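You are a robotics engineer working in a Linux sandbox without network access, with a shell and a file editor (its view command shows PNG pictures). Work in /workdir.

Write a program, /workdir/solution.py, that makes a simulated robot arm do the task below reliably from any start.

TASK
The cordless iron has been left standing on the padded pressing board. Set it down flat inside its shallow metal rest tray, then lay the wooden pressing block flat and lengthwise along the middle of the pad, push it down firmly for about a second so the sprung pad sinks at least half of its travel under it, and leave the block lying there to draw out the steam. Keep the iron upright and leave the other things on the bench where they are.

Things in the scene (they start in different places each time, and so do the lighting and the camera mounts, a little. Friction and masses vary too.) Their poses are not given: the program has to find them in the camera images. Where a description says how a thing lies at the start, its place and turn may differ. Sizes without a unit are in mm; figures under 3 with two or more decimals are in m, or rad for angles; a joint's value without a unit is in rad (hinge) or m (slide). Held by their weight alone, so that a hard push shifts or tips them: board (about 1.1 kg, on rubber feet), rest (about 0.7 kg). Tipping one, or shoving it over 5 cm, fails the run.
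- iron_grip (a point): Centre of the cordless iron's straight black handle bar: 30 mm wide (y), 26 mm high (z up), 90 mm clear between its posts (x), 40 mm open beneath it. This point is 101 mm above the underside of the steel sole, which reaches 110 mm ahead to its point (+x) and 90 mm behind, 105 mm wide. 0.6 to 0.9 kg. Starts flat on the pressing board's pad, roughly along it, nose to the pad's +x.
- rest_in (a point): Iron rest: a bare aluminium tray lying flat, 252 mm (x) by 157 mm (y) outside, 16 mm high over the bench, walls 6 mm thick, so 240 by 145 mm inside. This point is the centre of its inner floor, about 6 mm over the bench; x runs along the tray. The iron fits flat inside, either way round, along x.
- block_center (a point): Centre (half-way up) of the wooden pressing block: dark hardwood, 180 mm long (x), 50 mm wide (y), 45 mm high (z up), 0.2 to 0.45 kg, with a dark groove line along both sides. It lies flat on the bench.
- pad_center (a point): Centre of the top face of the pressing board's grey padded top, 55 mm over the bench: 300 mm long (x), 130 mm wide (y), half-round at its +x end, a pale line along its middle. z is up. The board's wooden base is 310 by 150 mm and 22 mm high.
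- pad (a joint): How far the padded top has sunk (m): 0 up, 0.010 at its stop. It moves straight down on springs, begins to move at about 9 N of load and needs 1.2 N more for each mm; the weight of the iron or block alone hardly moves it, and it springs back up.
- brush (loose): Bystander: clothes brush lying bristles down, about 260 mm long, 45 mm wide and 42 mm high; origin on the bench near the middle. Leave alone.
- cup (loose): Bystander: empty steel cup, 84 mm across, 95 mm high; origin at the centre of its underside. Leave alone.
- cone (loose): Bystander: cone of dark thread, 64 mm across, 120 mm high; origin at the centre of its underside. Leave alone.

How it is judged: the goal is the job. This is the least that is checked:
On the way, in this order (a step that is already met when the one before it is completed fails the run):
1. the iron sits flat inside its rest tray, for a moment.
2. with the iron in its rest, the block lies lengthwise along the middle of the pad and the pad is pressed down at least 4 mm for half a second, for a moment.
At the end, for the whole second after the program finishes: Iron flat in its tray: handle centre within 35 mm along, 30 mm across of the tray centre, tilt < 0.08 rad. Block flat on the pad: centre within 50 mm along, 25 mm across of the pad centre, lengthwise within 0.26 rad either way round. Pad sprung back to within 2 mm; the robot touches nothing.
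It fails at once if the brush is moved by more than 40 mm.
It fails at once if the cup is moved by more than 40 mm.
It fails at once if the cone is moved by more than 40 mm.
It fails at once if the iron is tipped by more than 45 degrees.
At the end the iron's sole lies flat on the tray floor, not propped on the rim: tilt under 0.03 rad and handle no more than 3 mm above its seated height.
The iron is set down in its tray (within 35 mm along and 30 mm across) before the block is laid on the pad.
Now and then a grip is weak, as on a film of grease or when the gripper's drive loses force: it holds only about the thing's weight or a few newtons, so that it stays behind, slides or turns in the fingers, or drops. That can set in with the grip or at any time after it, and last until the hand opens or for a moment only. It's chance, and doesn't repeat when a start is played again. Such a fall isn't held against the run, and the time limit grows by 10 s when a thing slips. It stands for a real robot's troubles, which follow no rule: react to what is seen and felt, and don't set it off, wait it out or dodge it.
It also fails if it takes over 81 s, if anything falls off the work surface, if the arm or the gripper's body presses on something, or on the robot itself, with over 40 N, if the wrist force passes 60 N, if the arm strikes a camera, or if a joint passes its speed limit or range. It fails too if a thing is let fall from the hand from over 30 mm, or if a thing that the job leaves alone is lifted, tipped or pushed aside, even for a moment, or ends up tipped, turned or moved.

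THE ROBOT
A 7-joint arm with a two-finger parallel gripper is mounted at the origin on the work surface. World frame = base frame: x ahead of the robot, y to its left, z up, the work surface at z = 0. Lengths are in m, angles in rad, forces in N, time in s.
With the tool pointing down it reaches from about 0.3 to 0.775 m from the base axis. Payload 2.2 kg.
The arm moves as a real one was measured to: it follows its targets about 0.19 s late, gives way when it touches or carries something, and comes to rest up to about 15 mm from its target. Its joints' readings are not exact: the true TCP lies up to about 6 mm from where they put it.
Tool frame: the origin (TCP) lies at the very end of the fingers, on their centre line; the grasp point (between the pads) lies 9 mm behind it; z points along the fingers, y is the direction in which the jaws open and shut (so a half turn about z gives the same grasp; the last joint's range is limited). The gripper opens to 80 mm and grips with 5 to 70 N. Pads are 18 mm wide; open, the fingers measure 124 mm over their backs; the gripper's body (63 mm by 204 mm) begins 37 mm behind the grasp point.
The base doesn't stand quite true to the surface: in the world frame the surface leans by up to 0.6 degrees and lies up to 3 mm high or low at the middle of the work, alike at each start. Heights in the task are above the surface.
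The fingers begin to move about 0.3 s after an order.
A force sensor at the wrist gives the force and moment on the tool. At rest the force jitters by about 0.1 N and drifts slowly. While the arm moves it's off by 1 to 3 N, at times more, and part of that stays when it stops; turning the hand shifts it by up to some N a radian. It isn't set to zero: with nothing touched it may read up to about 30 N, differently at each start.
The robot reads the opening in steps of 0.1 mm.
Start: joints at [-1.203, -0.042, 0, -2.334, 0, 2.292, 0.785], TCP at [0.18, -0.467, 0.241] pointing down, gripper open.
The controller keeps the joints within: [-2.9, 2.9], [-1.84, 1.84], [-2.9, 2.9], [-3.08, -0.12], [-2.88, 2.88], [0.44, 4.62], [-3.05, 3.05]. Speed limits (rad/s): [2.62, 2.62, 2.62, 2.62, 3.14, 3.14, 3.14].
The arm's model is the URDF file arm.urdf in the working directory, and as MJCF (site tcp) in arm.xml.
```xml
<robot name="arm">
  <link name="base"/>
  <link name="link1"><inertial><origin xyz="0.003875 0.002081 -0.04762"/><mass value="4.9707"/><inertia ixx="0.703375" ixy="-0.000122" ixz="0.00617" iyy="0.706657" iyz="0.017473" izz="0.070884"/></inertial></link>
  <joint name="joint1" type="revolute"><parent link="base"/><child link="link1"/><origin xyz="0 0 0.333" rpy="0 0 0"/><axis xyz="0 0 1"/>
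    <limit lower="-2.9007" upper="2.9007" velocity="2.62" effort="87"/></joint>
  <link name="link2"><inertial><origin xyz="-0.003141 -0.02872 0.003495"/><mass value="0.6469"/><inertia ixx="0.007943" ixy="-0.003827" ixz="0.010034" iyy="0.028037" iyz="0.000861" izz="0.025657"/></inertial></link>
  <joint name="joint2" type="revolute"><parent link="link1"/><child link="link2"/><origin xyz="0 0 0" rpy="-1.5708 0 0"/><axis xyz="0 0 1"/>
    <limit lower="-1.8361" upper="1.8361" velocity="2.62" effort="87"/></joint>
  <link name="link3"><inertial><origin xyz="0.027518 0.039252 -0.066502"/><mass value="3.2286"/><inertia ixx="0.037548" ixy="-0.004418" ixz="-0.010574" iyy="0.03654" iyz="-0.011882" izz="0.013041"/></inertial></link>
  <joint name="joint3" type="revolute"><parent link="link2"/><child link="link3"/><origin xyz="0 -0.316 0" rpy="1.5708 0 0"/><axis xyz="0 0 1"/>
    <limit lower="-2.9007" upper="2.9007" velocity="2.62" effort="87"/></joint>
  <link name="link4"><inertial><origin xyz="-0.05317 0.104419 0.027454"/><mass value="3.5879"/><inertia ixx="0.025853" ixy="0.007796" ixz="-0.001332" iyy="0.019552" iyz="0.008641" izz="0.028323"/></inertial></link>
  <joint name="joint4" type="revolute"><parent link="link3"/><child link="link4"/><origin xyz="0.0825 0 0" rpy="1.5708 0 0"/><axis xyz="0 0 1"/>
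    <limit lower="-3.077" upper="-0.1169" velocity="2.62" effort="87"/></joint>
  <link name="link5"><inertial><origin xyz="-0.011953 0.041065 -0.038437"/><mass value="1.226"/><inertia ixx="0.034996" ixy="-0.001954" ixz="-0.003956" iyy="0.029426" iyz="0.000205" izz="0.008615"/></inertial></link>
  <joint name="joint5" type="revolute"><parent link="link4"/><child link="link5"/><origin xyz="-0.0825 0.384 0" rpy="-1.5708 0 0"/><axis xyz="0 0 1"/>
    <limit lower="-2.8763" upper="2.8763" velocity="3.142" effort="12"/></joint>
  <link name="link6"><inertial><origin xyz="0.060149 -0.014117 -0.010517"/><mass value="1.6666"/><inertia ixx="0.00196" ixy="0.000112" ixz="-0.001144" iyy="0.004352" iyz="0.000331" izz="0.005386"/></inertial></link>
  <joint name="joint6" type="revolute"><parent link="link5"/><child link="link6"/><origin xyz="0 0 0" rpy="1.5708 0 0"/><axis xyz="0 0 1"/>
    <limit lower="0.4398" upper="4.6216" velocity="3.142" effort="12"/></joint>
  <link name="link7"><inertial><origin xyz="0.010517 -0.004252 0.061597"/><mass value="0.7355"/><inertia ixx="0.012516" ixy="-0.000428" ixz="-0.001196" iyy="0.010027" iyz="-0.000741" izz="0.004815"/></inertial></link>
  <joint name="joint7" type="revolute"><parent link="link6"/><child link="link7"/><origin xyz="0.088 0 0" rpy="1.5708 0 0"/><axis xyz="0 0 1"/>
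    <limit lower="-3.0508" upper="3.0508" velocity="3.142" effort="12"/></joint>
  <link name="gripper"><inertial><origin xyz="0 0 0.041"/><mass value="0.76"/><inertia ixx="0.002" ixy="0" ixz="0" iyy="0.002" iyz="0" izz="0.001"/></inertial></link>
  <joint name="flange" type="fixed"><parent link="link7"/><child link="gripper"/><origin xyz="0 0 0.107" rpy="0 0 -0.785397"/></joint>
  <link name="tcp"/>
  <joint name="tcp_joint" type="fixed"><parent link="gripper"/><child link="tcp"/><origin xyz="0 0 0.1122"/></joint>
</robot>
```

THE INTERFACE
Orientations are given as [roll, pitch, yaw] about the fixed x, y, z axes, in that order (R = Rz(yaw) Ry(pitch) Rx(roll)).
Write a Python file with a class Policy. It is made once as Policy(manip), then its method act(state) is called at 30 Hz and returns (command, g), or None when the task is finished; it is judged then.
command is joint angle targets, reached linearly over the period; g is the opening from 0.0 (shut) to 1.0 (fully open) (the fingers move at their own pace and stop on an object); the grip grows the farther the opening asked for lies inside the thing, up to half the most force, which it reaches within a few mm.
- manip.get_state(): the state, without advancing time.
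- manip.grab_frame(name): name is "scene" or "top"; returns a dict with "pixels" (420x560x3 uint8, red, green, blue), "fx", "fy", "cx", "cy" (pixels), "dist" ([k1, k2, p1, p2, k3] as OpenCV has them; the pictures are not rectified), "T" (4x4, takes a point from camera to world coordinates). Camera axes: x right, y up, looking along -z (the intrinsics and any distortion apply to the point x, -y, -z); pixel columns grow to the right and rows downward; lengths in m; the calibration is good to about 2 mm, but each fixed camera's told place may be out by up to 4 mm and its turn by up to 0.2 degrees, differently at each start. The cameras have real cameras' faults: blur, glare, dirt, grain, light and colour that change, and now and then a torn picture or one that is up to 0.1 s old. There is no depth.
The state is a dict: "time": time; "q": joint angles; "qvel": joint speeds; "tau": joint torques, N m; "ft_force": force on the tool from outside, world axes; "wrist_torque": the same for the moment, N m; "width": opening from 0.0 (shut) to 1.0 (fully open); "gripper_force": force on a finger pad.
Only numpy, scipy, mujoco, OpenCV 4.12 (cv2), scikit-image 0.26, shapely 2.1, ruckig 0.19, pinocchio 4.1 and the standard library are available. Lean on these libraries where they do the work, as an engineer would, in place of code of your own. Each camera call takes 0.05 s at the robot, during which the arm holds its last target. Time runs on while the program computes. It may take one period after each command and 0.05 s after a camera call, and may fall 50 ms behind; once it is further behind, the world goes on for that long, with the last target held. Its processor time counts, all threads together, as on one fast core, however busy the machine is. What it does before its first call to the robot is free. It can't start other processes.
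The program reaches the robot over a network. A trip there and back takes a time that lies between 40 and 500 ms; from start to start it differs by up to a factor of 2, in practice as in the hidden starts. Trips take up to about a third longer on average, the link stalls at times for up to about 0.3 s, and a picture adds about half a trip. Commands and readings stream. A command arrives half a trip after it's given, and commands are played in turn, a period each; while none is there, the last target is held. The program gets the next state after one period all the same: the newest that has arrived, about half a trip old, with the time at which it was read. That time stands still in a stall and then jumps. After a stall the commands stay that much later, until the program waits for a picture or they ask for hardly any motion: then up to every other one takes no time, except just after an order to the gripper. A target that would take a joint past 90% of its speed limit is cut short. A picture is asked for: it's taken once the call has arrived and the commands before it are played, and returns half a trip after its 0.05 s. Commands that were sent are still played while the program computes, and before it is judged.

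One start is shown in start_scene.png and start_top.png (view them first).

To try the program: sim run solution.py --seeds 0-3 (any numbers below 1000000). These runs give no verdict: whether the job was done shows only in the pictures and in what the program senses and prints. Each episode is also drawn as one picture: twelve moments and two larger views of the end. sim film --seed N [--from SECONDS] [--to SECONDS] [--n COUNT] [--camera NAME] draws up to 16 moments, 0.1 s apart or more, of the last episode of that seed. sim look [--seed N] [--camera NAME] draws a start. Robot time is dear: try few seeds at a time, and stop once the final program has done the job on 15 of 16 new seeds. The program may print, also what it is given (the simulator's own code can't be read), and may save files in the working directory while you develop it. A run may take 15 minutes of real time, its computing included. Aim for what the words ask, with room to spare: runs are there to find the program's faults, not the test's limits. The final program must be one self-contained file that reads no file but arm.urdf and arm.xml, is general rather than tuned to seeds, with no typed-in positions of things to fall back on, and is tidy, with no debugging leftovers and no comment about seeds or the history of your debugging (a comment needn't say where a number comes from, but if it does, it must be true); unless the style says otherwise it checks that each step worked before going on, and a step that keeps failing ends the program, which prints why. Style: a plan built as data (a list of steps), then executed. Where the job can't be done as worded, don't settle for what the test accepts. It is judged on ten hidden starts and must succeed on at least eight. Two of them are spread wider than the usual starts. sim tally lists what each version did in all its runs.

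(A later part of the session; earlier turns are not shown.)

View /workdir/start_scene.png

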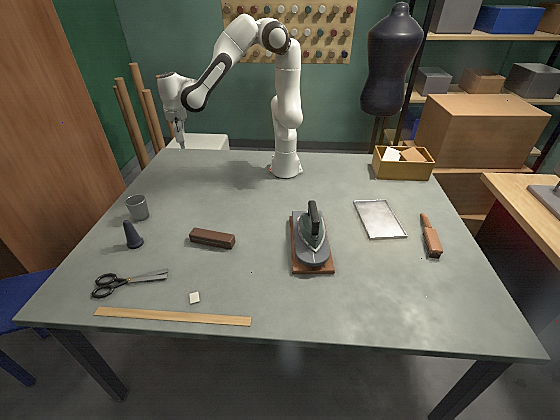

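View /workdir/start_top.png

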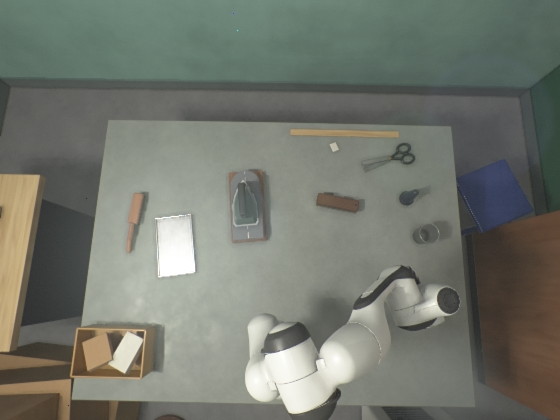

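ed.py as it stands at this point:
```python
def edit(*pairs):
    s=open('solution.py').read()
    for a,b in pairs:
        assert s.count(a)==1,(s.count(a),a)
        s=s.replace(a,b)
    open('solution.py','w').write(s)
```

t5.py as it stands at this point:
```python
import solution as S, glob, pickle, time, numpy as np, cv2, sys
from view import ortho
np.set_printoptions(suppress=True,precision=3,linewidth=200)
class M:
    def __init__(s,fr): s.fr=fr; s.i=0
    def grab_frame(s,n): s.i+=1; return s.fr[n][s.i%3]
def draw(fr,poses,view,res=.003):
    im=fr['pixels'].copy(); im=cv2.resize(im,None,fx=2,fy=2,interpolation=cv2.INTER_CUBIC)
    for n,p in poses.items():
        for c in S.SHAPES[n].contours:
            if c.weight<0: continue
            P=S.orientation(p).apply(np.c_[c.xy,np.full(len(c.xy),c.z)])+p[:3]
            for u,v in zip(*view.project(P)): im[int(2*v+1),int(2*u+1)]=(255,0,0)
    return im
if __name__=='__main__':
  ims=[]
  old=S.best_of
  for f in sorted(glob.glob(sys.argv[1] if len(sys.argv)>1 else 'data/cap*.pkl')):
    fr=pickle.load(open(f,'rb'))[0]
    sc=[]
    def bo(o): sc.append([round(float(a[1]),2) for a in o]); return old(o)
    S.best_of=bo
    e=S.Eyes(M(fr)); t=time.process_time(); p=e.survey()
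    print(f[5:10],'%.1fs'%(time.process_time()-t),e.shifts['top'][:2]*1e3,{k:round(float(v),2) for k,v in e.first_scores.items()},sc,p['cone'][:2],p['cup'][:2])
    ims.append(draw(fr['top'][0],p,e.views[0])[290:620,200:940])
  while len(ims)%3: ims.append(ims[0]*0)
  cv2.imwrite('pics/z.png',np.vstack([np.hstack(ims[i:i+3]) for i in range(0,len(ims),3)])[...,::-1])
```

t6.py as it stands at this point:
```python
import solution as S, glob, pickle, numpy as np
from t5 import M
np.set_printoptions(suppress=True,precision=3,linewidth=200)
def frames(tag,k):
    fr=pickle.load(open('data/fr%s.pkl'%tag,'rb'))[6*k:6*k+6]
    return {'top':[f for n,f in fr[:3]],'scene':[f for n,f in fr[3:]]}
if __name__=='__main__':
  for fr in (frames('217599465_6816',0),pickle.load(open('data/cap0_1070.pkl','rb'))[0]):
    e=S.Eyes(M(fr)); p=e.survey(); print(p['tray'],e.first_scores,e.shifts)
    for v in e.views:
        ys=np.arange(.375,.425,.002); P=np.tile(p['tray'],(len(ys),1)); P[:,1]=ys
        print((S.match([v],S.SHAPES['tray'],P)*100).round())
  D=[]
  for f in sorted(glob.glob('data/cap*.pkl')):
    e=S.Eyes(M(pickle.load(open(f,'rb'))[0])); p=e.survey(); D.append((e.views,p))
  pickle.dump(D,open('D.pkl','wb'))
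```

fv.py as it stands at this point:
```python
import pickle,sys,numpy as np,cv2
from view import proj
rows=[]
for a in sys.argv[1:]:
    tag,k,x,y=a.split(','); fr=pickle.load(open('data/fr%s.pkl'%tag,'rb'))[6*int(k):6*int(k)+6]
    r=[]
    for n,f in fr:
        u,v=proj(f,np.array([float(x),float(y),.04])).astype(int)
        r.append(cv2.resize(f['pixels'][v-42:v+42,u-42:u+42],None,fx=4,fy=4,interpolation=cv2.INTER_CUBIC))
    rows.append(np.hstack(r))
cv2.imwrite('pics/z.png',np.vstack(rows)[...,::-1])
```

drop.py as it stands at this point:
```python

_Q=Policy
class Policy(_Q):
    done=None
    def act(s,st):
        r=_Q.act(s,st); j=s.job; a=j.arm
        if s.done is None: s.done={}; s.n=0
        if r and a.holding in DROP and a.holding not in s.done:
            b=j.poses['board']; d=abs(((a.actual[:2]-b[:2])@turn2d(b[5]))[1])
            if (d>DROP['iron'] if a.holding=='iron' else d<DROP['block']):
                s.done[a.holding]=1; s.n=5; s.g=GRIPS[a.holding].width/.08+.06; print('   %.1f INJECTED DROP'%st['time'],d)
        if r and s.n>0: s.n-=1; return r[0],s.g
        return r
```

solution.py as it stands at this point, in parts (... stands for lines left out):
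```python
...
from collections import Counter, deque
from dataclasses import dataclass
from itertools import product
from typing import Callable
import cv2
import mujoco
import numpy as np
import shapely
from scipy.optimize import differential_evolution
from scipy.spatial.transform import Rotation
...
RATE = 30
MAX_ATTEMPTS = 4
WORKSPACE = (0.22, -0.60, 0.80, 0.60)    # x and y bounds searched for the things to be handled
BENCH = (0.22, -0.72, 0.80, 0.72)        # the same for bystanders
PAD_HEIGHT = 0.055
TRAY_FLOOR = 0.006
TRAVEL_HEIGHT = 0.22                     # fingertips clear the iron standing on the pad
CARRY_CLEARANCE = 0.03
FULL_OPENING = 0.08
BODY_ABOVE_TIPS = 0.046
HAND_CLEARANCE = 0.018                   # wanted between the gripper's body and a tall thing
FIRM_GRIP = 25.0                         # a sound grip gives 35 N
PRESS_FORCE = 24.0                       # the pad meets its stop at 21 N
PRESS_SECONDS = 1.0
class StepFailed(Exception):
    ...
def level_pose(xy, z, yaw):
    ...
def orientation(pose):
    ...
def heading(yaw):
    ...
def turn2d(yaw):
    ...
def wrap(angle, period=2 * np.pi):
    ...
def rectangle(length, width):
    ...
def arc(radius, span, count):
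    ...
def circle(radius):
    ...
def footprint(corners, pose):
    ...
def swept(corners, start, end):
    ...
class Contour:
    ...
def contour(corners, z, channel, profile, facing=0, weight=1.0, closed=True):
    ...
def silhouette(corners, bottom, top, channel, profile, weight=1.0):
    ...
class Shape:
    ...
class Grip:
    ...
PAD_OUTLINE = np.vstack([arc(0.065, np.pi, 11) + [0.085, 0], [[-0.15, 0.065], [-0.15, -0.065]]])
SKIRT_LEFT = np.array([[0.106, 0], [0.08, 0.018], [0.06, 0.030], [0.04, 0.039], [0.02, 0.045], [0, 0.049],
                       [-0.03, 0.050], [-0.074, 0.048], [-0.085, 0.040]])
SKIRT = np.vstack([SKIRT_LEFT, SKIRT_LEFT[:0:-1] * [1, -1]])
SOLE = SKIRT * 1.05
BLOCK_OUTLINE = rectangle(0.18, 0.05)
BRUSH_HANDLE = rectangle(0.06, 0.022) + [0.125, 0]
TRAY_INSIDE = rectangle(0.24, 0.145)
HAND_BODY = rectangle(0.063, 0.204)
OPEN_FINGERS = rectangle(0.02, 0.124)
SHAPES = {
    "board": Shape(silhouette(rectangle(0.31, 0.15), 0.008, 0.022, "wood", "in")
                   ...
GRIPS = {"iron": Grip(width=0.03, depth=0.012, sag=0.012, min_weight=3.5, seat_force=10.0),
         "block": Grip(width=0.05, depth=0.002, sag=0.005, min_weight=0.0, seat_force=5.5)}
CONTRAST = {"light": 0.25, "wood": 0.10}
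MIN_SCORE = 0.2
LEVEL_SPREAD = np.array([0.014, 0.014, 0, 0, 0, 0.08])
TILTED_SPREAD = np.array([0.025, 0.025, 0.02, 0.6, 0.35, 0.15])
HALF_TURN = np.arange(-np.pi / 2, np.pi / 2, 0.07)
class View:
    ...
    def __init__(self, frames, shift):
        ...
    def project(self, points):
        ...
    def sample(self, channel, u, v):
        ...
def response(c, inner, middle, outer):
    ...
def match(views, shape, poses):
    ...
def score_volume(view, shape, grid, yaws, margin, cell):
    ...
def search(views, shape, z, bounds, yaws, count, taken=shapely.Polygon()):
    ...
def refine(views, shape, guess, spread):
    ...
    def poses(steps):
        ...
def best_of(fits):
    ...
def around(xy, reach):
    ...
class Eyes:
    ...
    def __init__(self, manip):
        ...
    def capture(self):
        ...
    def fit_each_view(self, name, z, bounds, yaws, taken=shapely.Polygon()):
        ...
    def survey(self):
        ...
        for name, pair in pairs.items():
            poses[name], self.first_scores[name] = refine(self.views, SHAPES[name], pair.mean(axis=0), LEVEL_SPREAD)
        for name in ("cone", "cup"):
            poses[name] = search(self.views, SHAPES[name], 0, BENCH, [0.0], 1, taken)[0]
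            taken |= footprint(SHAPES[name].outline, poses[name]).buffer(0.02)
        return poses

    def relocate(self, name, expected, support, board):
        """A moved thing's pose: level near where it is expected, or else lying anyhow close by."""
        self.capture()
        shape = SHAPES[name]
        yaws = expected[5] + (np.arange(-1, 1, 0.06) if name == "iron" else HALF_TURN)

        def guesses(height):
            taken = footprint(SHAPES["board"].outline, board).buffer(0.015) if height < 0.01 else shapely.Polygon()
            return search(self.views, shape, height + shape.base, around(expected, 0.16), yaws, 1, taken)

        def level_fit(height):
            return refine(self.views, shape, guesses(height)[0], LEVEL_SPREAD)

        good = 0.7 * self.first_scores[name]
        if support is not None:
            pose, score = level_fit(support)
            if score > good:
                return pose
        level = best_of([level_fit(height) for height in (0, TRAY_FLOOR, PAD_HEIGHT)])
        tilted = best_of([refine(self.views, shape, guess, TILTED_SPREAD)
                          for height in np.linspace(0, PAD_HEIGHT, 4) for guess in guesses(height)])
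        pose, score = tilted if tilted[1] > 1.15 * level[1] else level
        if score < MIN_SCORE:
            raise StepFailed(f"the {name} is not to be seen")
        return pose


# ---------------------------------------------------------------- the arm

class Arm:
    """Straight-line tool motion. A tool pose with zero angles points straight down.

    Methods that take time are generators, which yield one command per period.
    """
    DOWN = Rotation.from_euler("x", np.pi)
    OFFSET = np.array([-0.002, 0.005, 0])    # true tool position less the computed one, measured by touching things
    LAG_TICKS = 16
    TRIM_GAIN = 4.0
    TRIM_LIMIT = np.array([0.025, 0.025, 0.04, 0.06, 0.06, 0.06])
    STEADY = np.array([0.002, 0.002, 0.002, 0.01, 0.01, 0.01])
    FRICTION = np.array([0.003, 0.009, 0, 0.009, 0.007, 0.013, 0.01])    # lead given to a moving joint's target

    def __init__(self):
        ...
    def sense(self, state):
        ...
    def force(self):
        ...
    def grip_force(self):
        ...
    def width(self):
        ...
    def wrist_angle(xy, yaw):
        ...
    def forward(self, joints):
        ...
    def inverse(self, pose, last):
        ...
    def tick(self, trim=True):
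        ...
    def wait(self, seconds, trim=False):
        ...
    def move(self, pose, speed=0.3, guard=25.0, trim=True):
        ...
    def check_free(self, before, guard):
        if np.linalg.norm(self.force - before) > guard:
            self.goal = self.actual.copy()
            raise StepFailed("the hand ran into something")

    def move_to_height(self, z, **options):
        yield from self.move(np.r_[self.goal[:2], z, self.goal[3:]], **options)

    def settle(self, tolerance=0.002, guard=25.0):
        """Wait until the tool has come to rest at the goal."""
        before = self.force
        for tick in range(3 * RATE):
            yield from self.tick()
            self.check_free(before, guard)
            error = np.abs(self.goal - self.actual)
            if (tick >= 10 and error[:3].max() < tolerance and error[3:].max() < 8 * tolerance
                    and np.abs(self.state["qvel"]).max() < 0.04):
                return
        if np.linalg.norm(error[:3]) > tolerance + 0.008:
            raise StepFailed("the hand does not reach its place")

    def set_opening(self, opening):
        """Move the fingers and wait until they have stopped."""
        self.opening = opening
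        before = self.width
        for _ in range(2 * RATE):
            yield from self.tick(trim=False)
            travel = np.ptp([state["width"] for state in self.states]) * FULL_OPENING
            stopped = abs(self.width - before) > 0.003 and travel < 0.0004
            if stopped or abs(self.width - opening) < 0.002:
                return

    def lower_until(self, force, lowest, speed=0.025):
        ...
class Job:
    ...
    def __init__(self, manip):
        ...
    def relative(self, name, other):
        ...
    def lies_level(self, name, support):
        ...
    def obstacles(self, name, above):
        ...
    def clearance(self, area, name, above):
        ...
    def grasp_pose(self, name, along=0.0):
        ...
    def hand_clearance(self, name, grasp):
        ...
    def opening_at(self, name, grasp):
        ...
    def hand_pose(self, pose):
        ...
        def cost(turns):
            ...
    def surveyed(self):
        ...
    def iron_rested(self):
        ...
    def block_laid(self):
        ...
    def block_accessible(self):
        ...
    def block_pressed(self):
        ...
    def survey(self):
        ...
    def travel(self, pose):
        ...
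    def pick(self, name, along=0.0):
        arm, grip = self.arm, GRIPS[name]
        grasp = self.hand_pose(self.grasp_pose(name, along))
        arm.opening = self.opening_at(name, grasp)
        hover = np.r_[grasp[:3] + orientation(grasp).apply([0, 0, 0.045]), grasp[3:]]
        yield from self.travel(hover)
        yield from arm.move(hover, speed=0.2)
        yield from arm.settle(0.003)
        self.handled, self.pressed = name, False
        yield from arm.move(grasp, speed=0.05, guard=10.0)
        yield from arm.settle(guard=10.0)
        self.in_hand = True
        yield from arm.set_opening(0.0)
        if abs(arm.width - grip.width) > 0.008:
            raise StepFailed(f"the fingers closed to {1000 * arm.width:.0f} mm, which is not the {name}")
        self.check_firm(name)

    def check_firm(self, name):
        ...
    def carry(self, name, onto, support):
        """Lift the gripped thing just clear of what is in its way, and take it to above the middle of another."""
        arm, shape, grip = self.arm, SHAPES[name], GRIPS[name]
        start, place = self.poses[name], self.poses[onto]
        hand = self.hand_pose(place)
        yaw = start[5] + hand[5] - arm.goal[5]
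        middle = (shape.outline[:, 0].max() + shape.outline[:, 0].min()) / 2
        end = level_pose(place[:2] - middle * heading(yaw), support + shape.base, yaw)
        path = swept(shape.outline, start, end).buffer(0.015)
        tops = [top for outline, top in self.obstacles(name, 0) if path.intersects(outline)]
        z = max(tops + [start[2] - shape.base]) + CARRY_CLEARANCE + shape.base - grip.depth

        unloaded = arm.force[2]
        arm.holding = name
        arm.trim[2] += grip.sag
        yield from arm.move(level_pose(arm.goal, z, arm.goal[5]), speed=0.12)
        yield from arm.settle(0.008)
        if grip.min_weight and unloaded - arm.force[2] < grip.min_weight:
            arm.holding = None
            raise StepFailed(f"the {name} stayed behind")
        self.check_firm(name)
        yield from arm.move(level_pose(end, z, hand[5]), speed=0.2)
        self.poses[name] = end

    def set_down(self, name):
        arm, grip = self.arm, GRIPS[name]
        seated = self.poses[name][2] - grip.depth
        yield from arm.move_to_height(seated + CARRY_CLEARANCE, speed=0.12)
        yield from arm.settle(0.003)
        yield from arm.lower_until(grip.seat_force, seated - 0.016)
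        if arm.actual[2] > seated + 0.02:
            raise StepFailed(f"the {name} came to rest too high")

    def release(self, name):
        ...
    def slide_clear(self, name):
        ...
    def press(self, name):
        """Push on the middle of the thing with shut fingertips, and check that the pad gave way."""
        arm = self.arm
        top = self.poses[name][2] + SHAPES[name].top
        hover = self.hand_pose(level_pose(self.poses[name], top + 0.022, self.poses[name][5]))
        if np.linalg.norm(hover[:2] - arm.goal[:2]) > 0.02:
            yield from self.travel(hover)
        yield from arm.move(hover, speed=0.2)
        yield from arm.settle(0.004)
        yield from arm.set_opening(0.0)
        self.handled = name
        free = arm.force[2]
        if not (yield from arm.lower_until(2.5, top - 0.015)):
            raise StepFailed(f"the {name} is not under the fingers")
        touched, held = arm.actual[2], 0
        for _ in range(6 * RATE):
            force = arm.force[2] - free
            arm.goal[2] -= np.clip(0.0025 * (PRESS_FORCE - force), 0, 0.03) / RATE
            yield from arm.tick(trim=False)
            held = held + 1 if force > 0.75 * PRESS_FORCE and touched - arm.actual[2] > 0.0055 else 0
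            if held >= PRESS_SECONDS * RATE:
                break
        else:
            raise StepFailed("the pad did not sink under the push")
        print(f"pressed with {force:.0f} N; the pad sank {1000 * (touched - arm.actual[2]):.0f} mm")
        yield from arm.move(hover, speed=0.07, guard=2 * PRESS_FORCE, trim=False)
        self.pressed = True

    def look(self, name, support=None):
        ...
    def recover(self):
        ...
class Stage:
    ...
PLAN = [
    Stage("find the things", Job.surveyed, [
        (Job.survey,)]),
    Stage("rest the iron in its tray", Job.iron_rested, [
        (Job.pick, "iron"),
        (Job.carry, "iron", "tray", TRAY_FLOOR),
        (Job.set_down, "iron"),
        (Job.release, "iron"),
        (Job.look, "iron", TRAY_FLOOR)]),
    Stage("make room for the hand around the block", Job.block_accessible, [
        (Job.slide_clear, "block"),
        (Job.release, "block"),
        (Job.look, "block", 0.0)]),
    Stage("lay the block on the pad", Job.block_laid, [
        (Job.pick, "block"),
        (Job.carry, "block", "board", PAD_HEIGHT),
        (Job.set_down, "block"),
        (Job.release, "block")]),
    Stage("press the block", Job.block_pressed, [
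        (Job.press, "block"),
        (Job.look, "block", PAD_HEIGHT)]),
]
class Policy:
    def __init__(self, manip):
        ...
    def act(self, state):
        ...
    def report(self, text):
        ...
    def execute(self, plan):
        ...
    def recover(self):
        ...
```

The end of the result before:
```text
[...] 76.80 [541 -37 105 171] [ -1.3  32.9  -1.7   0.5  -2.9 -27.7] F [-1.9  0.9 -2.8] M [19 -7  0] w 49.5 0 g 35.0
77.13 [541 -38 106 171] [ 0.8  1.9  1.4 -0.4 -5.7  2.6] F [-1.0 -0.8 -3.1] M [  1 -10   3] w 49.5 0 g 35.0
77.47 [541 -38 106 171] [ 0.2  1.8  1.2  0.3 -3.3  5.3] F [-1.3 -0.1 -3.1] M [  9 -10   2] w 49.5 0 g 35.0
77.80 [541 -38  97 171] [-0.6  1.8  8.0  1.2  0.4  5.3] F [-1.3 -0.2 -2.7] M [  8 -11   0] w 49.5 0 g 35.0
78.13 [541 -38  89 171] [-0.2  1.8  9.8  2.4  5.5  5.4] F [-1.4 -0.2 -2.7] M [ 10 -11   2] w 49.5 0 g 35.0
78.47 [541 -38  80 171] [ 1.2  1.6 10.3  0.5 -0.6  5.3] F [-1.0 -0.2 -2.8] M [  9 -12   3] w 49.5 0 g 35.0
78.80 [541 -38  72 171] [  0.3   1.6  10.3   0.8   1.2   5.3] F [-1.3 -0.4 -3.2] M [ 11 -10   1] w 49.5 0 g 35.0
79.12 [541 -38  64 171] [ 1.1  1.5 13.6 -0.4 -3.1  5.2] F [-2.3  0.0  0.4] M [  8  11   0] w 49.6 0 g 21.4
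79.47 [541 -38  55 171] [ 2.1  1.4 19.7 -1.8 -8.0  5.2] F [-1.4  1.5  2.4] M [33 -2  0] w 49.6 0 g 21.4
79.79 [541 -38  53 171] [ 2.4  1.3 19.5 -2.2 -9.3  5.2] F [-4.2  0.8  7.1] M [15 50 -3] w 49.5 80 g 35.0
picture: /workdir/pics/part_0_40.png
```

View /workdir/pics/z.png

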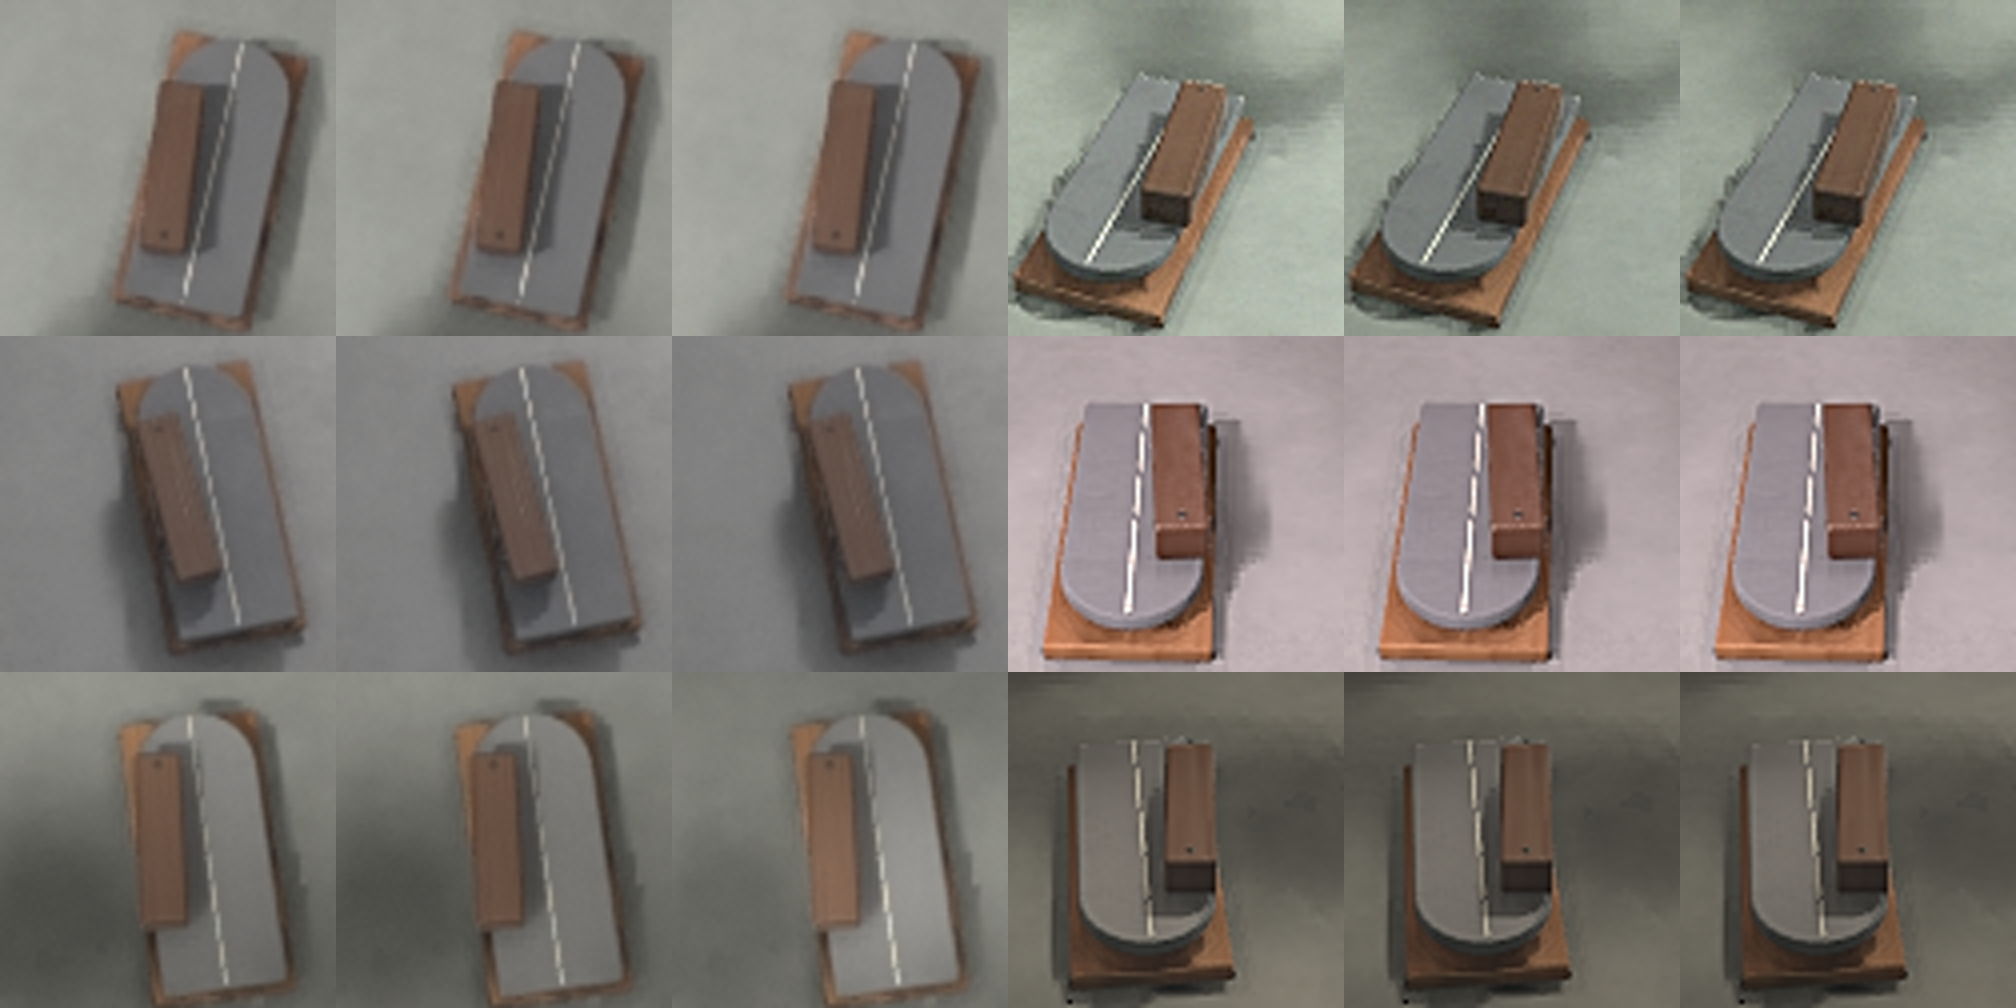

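```bash
cd /workdir; python3 - <<'E'
from ed import edit
s=open('solution.py').read()
a=s.index('    def relocate('); b=s.index('# ---------------------------------------------------------------- the arm')
c=s.index('    def settle('); d=s.index('    def set_opening(')
edit((s[a:b],'''    def relocate(self, name, expected, support, board):
        """A moved thing's pose: on the expected support, or else wherever it can lie close by."""
        self.capture()
        shape = SHAPES[name]
        bounds = around(expected, 0.16)
        yaws = expected[5] + (np.arange(-1, 1, 0.06) if name == "iron" else HALF_TURN)
        base, pad = footprint(SHAPES["board"].outline, board), footprint(PAD_OUTLINE, board)

        def fits(height, spread, taken=shapely.Polygon()):
            return [refine(self.views, shape, guess, spread)
                    for guess in search(self.views, shape, height + shape.base, bounds, yaws, 2, taken)]

        def level_fits(height):
            taken = shapely.box(*bounds).buffer(0.01) - pad if height == PAD_HEIGHT else base.buffer(0.015)
            return fits(height, LEVEL_SPREAD, taken)

        def can_lean(pose):
            """Only a thing that overhangs the board's edge can lie well out of level."""
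            underside = pose[:3] - orientation(pose).apply([0, 0, shape.base])
            return (footprint(shape.outline, np.r_[underside, pose[3:]]).intersects(base.buffer(0.005))
                    and not pad.buffer(-0.008).contains(shapely.Point(underside[:2])))

        if support is not None:
            pose, score = best_of(level_fits(support))
            if score > 0.6 * self.first_scores[name]:
                return pose
        pose, score = best_of([fit for height in (0, TRAY_FLOOR, PAD_HEIGHT) for fit in level_fits(height)])
        if score < 0.8 * self.first_scores[name]:
            leaning = [fit for height in np.linspace(0, PAD_HEIGHT, 4) for fit in fits(height, TILTED_SPREAD)
                       if can_lean(fit[0]) and fit[1] > 1.15 * score]
            pose, score = best_of(leaning + [(pose, score)])
        if score < MIN_SCORE:
            raise StepFailed(f"the {name} is not to be seen")
        return pose


'''),
(s[c:d],'''    def settle(self, sideways, vertical, guard=25.0):
        """Wait until the tool has come to rest within these distances of the goal."""
        before = self.force
        tolerance = np.array([sideways, sideways, vertical] + [8 * sideways] * 3)
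        for tick in range(3 * RATE):
            yield from self.tick()
            self.check_free(before, guard)
            excess = np.abs(self.goal - self.actual) - tolerance
            if tick >= 10 and excess.max() < 0 and np.abs(self.state["qvel"]).max() < 0.05:
                return
        if excess[:3].max() > 0.008:
            raise StepFailed("the hand does not reach its place")

'''),
('''speed=0.2)
        yield from arm.settle(0.003)
        self.handled''','''speed=0.2)
        yield from arm.settle(0.003, 0.01)
        self.handled'''),
('arm.settle(guard=10.0)','arm.settle(0.0025, 0.003, guard=10.0)'),
('arm.settle(0.008)','arm.settle(0.012, 0.008)'),
('''arm.settle(0.003)
        yield from arm.lower''','''arm.settle(0.003, 0.012)
        yield from arm.lower'''),
('''        yield from arm.move(hover, speed=0.2)
        yield from arm.settle(0.004)
        yield from arm.set_opening(0.0)
''','''        yield from arm.move(hover, speed=0.2)
        yield from arm.settle(0.006, 0.008)
        yield from arm.set_opening(0.0)
'''),
('[0, 0, 0.045]), grasp','[0, 0, 0.05]), grasp'),
)
E
cat > t12.py <<'E'
import solution as S, numpy as np, time, sys
from t5 import M
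from t6 import frames
for a in sys.argv[1:]:
    tag,k,name,x,y,yaw=a.split(',')
    e=S.Eyes(M(frames(tag,0))); p=e.survey()
    e.manip=M(frames(tag,int(k))); sc=[]; old=S.best_of
    def bo(o): sc.append([round(float(a[1]),2) for a in o]); return old(o)
    S.best_of=bo; t=time.process_time()
    q=e.relocate(name,S.level_pose([float(x),float(y)],0,float(yaw)),None,p['board']); S.best_of=old
    print(q,sc,round(e.first_scores[name],2),round(time.process_time()-t,1))
E
OMP_NUM_THREADS=1 python3 t12.py 219203934_31446,3,block,.51,0,0 219203792_31451,3,block,.57,-.04,0 219203891_31449,4,block,.54,0,0 219204113_31447,1,iron,.46,.2,.2 219203934_31446,2,iron,.53,-.36,-.3
sed -i 's/a.actual\[:2\]-b/a.goal[:2]-b/' drop.py
(cat solution.py hook.py; echo "DROP={'iron':.04,'block':.125}"; cat drop.py) > dev.py; sim run dev.py --seeds 44-46
```

```text
[ 0.513  0.001  0.077  0.     0.    -0.162] [[0.19, 0.18, 0.18, 0.17, 0.38, 0.21], [0.38]] 0.55 3.4
[ 0.567 -0.033  0.077  0.     0.     0.091] [[0.24, 0.26, 0.26, 0.24, 0.4, 0.33], [0.4]] 0.61 3.2
[0.536 0.008 0.077 0.    0.    0.103] [[0.3, 0.28, 0.3, 0.29, 0.44, 0.22], [0.44]] 0.57 3.3
seed 44: ran (27.17 s, 7.48 s of it while the program computed)
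  peaks (forces smoothed over 0.04 s; joint_speed as a share of its limit): {'wrist_N': 8.86, 'joint_speed': 0.47}
  printed:
    TAG 219523204_8467
      0.0 s  find the things
      0.0 s  rest the iron in its tray
    board[0.474 0.095 0.232] iron[0.438 0.09  0.227] tray[ 0.547 -0.394 -0.08 ] block[ 0.473  0.417 -1.04 ] cone[ 0.595 -0.54   0.   ] cup[ 0.455 -0.555  0.   ]
       7.8 first touch w 37.1 err [-1.482  0.468 -1.034]
       9.5 INJECTED DROP 0.043810004867063095
     10.3 s  failed: the iron slipped out of the fingers
     13.8 s  failed while recovering: the iron is not to be seen
     17.0 s  failed while recovering: the iron is not to be seen
     20.2 s  failed while recovering: the iron is not to be seen
     23.6 s  failed while recovering: the iron is not to be seen
     23.6 s  giving up, cannot recover
seed 45: ran (64.99 s, 11.78 s of it while the program computed)
  peaks (forces smoothed over 0.04 s; joint_speed as a share of its limit): {'wrist_N': 7.89, 'joint_speed': 0.41}
  printed:
    TAG 219523341_8468
      0.0 s  find the things
      0.0 s  rest the iron in its tray
    board[ 0.68  -0.029  0.158] iron[ 0.668 -0.027  0.191] tray[0.479 0.279 0.279] block[ 0.447 -0.452 -0.424] cone[ 0.605 -0.575  0.   ] cup[ 0.42  -0.575  0.   ]
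       8.2 first touch w 29.7 err [-0.996  0.748 -1.125]
       9.8 INJECTED DROP 0.041284345435926136
     10.6 s  failed: the iron slipped out of the fingers
       saw iron [0.649 0.162 0.101 0.    0.    0.11 ] score 0.21/0.53 rel [ 0.131 -0.159 -0.169]
     14.1 s  rest the iron in its tray
       22.5 first touch w 80.0 err [-0.887  0.089  2.888]
     23.7 s  failed: the fingers closed to 2 mm, which is not the iron
       saw iron [0.686 0.169 0.101 0.    0.    0.182] score 0.21/0.53 rel [ 0.169 -0.162 -0.098]
     27.7 s  rest the iron in its tray
     36.4 s  failed: the fingers closed to 2 mm, which is not the iron
     40.5 s  failed while recovering: the iron is not to be seen
     43.8 s  failed while recovering: the iron is not to be seen
       saw iron [0.684 0.168 0.101 0.    0.    0.165] score 0.21/0.53 rel [ 0.167 -0.163 -0.115]
     48.0 s  rest the iron in its tray
     57.5 s  failed: the fingers closed to 1 mm, which is not the iron
       saw iron [0.54  0.163 0.101 0.    0.    0.169] score 0.21/0.53 rel [ 0.027 -0.129 -0.111]
     61.6 s  giving up: 4 attempts did not rest the iron in its tray
seed 46: ran (27.87 s, 7.0 s of it while the program computed)
  peaks (forces smoothed over 0.04 s; joint_speed as a share of its limit): {'wrist_N': 8.93, 'joint_speed': 0.36}
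  printed:
    TAG 219523255_8471
      0.0 s  find the things
      0.0 s  rest the iron in its tray
    board[ 0.649 -0.147  0.056] iron[ 0.67  -0.152  0.097] tray[ 0.445 -0.353 -0.006] block[0.421 0.346 1.225] cone[ 0.58 -0.58  0.  ] cup[ 0.465 -0.565  0.   ]
       8.3 first touch w 33.8 err [-0.739  0.701  0.497]
       9.9 INJECTED DROP 0.04014057037555301
     10.8 s  failed: the iron slipped out of the fingers
     14.3 s  failed while recovering: the iron is not to be seen
     17.7 s  failed while recovering: the iron is not to be seen
     21.1 s  failed while recovering: the iron is not to be seen
     24.3 s  failed while recovering: the iron is not to be seen
     24.3 s  giving up, cannot recover
seed 44 drawn, picture: /workdir/pics/film_54_44.png
seed 45 drawn, picture: /workdir/pics/film_54_45.png
seed 46 drawn, picture: /workdir/pics/film_54_46.png
3 run
Traceback (most recent call last):
  File "/workdir/t12.py", line 6, in <module>
    e=S.Eyes(M(frames(tag,0))); p=e.survey()
               ~~~~~~^^^^^^^
  File "/workdir/t6.py", line 5, in frames
    fr=pickle.load(open('data/fr%s.pkl'%tag,'rb'))[6*k:6*k+6]
                   ~~~~^^^^^^^^^^^^^^^^^^^^^^^^^^
FileNotFoundError: [Errno 2] No such file or directory: 'data/fr219204113_31447.pkl'
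```

```bash
cd /workdir; python3 fv.py 219523204_8467,1,.46,-.03 219523341_8468,1,.65,.1 219523255_8471,1,.63,-.26
```

View /workdir/pics/z.png

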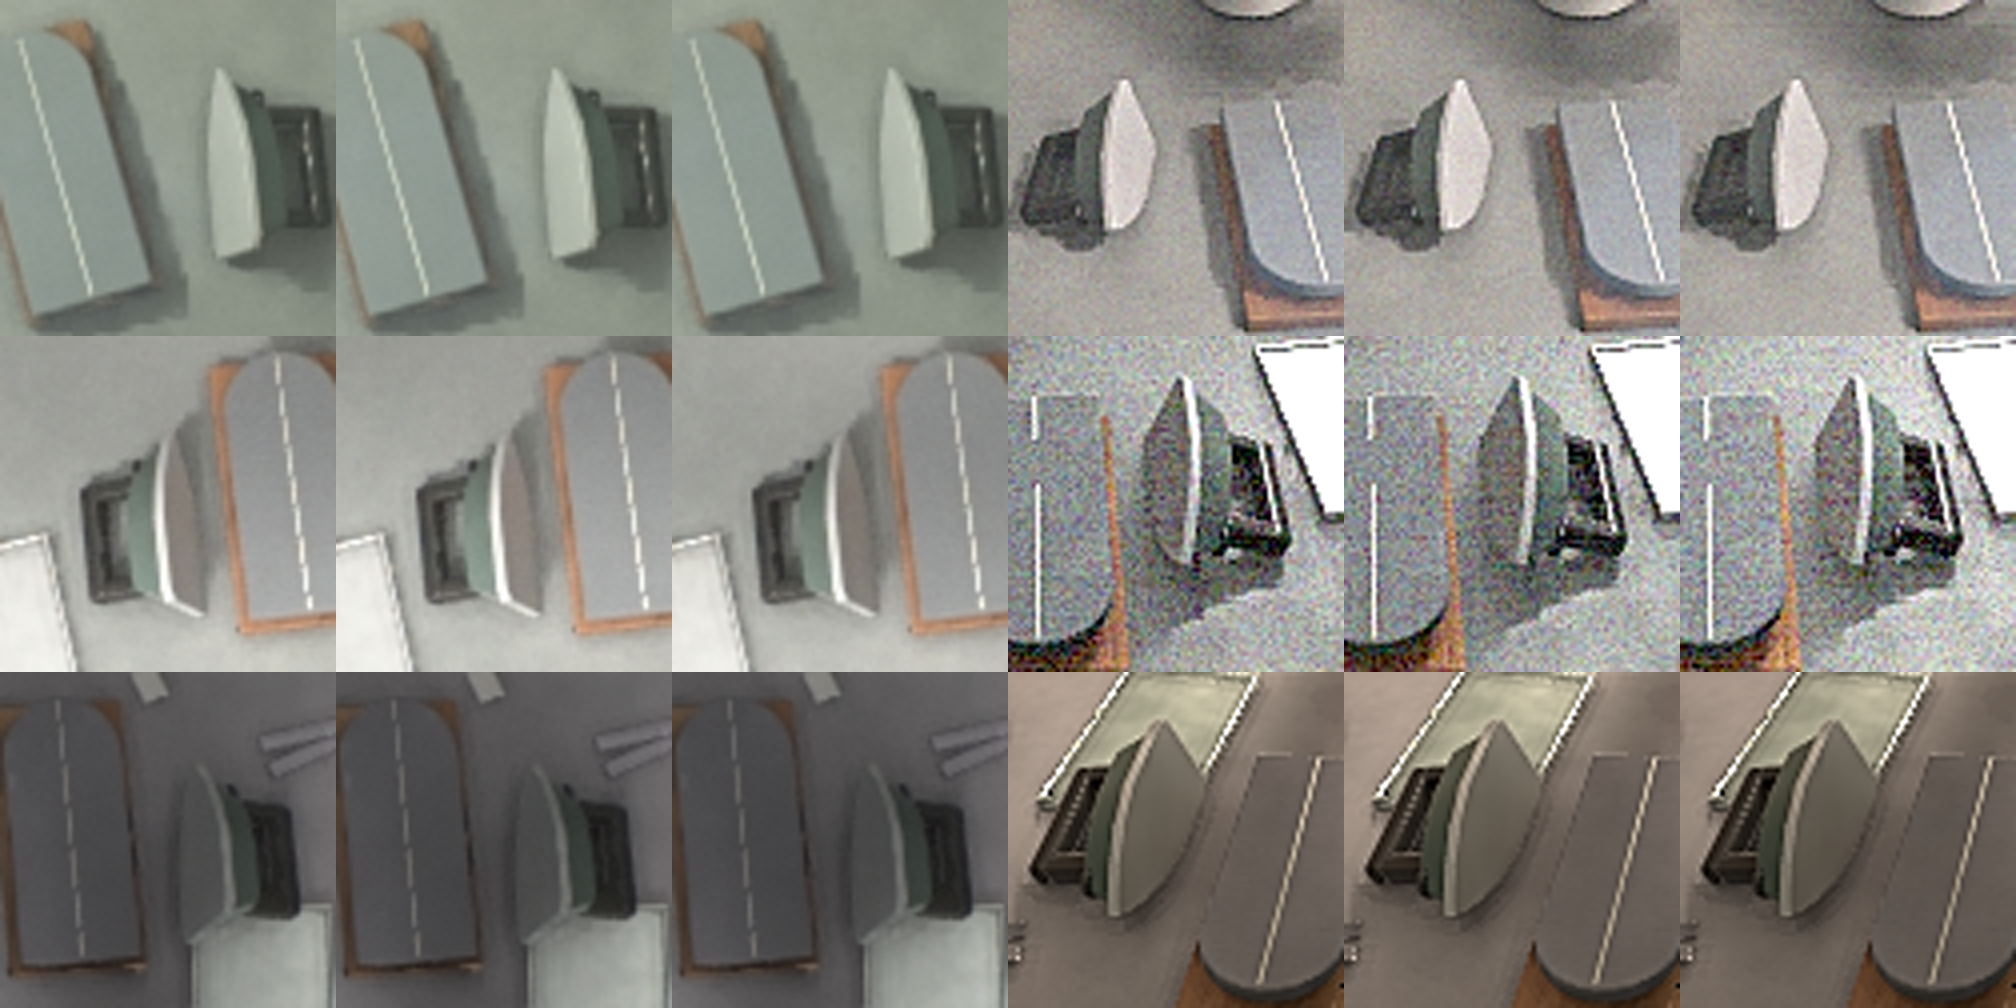

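```bash
cd /workdir; python3 - <<'E'
from ed import edit
edit(('''        if score < MIN_SCORE:
            raise StepFailed(f"the {name} is not to be seen")
        return pose

''','''        if score < 0.5 * self.first_scores[name]:
            raise StepFailed(f"the {name} is not to be seen upright near where it was left")
        return pose

'''))
E
i=0; for d in .105 .125 .15 .25; do (cat solution.py hook.py; echo "DROP={'block':$d}"; cat drop.py) > dev$i.py; sim run dev$i.py --seeds $((47+i)) | grep -v board; i=$((i+1)); done
```

```text
seed 47: ran (60.66 s, 1.62 s of it while the program computed)
  peaks (forces smoothed over 0.04 s; joint_speed as a share of its limit): {'wrist_N': 24.46, 'joint_speed': 0.41}
  printed:
    TAG 219680460_15427
      0.0 s  find the things
      0.0 s  rest the iron in its tray
       8.0 first touch w 33.0 err [-1.653  0.52  -2.115]
       15.9 lowered True z 0.0908 xy err [1.826 1.774] w 29.6
       saw iron [0.384 0.401 0.107 0.    0.    0.244] score 0.44/0.46 rel [-0.006 -0.004  0.003]
     21.0 s  lay the block on the pad
       28.0 first touch w 49.6 err [ 1.464 -0.117  0.04 ]
       30.3 INJECTED DROP 0.09672069108954863
     31.3 s  failed: the block slipped out of the fingers
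       saw block [ 0.582  0.018  0.077  0.     0.    -0.082] score 0.45/0.56 rel [ 0.016 -0.041  0.114]
     35.1 s  lay the block on the pad
       42.4 first touch w 49.6 err [-0.743  0.395  1.931]
       46.5 lowered True z 0.0774 xy err [-0.07  -2.092] w 49.5
     48.0 s  press the block
       51.3 lowered True z 0.0994 xy err [-3.561 -0.401] w 0.5
    pressed with 23 N; the pad sank 10 mm
       saw block [ 0.586  0.058  0.077  0.     0.    -0.241] score 0.45/0.56 rel [ 0.012 -0.    -0.044]
     58.4 s  done
seed 47 drawn, picture: /workdir/pics/film_55_47.png
1 run
seed 48: ran (62.48 s, 1.54 s of it while the program computed)
  peaks (forces smoothed over 0.04 s; joint_speed as a share of its limit): {'wrist_N': 24.38, 'joint_speed': 0.42}
  printed:
    TAG 219822774_17215
      0.0 s  find the things
      0.0 s  rest the iron in its tray
       8.4 first touch w 36.3 err [-0.982  0.408 -0.254]
       15.8 lowered True z 0.0927 xy err [ 0.354 -1.147] w 29.6
       saw iron [ 0.511 -0.394  0.107  0.     0.    -0.344] score 0.37/0.45 rel [-0.005  0.001 -0.012]
     20.9 s  lay the block on the pad
       27.0 first touch w 65.9 err [2.125 1.362 1.351]
       28.9 INJECTED DROP 0.12214470117675938
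     29.8 s  failed: the block slipped out of the fingers
       saw block [0.529 0.251 0.022 0.    0.    0.092] score 0.43/0.46 rel [-0.101  0.16  -0.005]
     33.7 s  lay the block on the pad
       42.3 first touch w 61.9 err [2.396 1.03  0.279]
       48.8 lowered True z 0.0775 xy err [ 1.615 -0.119] w 44.5
     50.4 s  press the block
       53.1 lowered True z 0.1054 xy err [-6.07  -0.707] w 0.5
    pressed with 23 N; the pad sank 10 mm
       saw block [0.65  0.094 0.077 0.    0.    0.141] score 0.39/0.46 rel [ 0.004 -0.008  0.044]
     60.3 s  done
seed 48 drawn, picture: /workdir/pics/film_56_48.png
1 run
seed 49: ran (72.58 s, 3.58 s of it while the program computed)
  peaks (forces smoothed over 0.04 s; joint_speed as a share of its limit): {'wrist_N': 24.88, 'joint_speed': 0.44}
  printed:
    TAG 219932051_19002
      0.0 s  find the things
      0.0 s  rest the iron in its tray
       7.9 first touch w 30.5 err [-1.371  0.677 -1.543]
       14.3 lowered True z 0.0929 xy err [ 1.008 -0.047] w 29.6
       saw iron [0.512 0.296 0.107 0.    0.    0.121] score 0.44/0.52 rel [-0.011 -0.005  0.012]
     19.3 s  lay the block on the pad
       26.8 first touch w 53.7 err [ 1.857 -1.479  0.069]
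       29.6 INJECTED DROP 0.14582885395190323
     30.6 s  failed: the block slipped out of the fingers
       saw block [0.565 0.013 0.022 0.    0.    0.082] score 0.33/0.59 rel [-0.005 -0.088  0.012]
     34.4 s  lay the block on the pad
     41.6 s  failed: the hand ran into something
       saw block [ 0.553 -0.085  0.028  0.     0.     0.099] score 0.60/0.59 rel [-0.024 -0.185  0.029]
     45.6 s  lay the block on the pad
       54.0 first touch w 53.7 err [ 2.187 -0.407  0.131]
       59.2 lowered True z 0.0824 xy err [ 1.747 -0.891] w 49.5
     60.6 s  press the block
       63.5 lowered True z 0.0995 xy err [-2.634 -0.518] w 0.5
    pressed with 24 N; the pad sank 10 mm
       saw block [0.566 0.097 0.077 0.    0.    0.073] score 0.58/0.59 rel [ 0.002 -0.004  0.004]
     70.4 s  done
seed 49 drawn, picture: /workdir/pics/film_57_49.png
1 run
seed 50: ran (54.87 s, 1.96 s of it while the program computed)
  peaks (forces smoothed over 0.04 s; joint_speed as a share of its limit): {'wrist_N': 24.75, 'joint_speed': 0.49}
  printed:
    TAG 220010909_21179
      0.0 s  find the things
      0.0 s  rest the iron in its tray
       8.0 first touch w 29.7 err [-0.967  0.935 -0.592]
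       15.5 lowered True z 0.0933 xy err [2.578 0.965] w 29.6
       saw iron [ 0.497  0.265  0.107  0.     0.    -0.073] score 0.38/0.49 rel [-0.007 -0.006  0.007]
     20.4 s  lay the block on the pad
       27.3 first touch w 51.2 err [ 2.241 -0.524  0.785]
       27.4 INJECTED DROP 0.1702900601971406
       32.3 lowered True z 0.0971 xy err [3.069 0.506] w 48.9
     32.3 s  failed: the block came to rest too high
       32.7 lowered True z 0.0938 xy err [3.322 0.448] w 48.9
       saw block [ 0.627 -0.084  0.077  0.     0.     0.249] score 0.60/0.61 rel [ 0.001 -0.     0.003]
     37.6 s  press the block
       45.3 lowered True z 0.1001 xy err [-0.321 -1.2  ] w 0.5
    pressed with 23 N; the pad sank 10 mm
       saw block [ 0.633 -0.085  0.077  0.     0.     0.252] score 0.60/0.61 rel [ 0.007 -0.003  0.005]
     52.7 s  done
seed 50 drawn, picture: /workdir/pics/film_58_50.png
1 run
```

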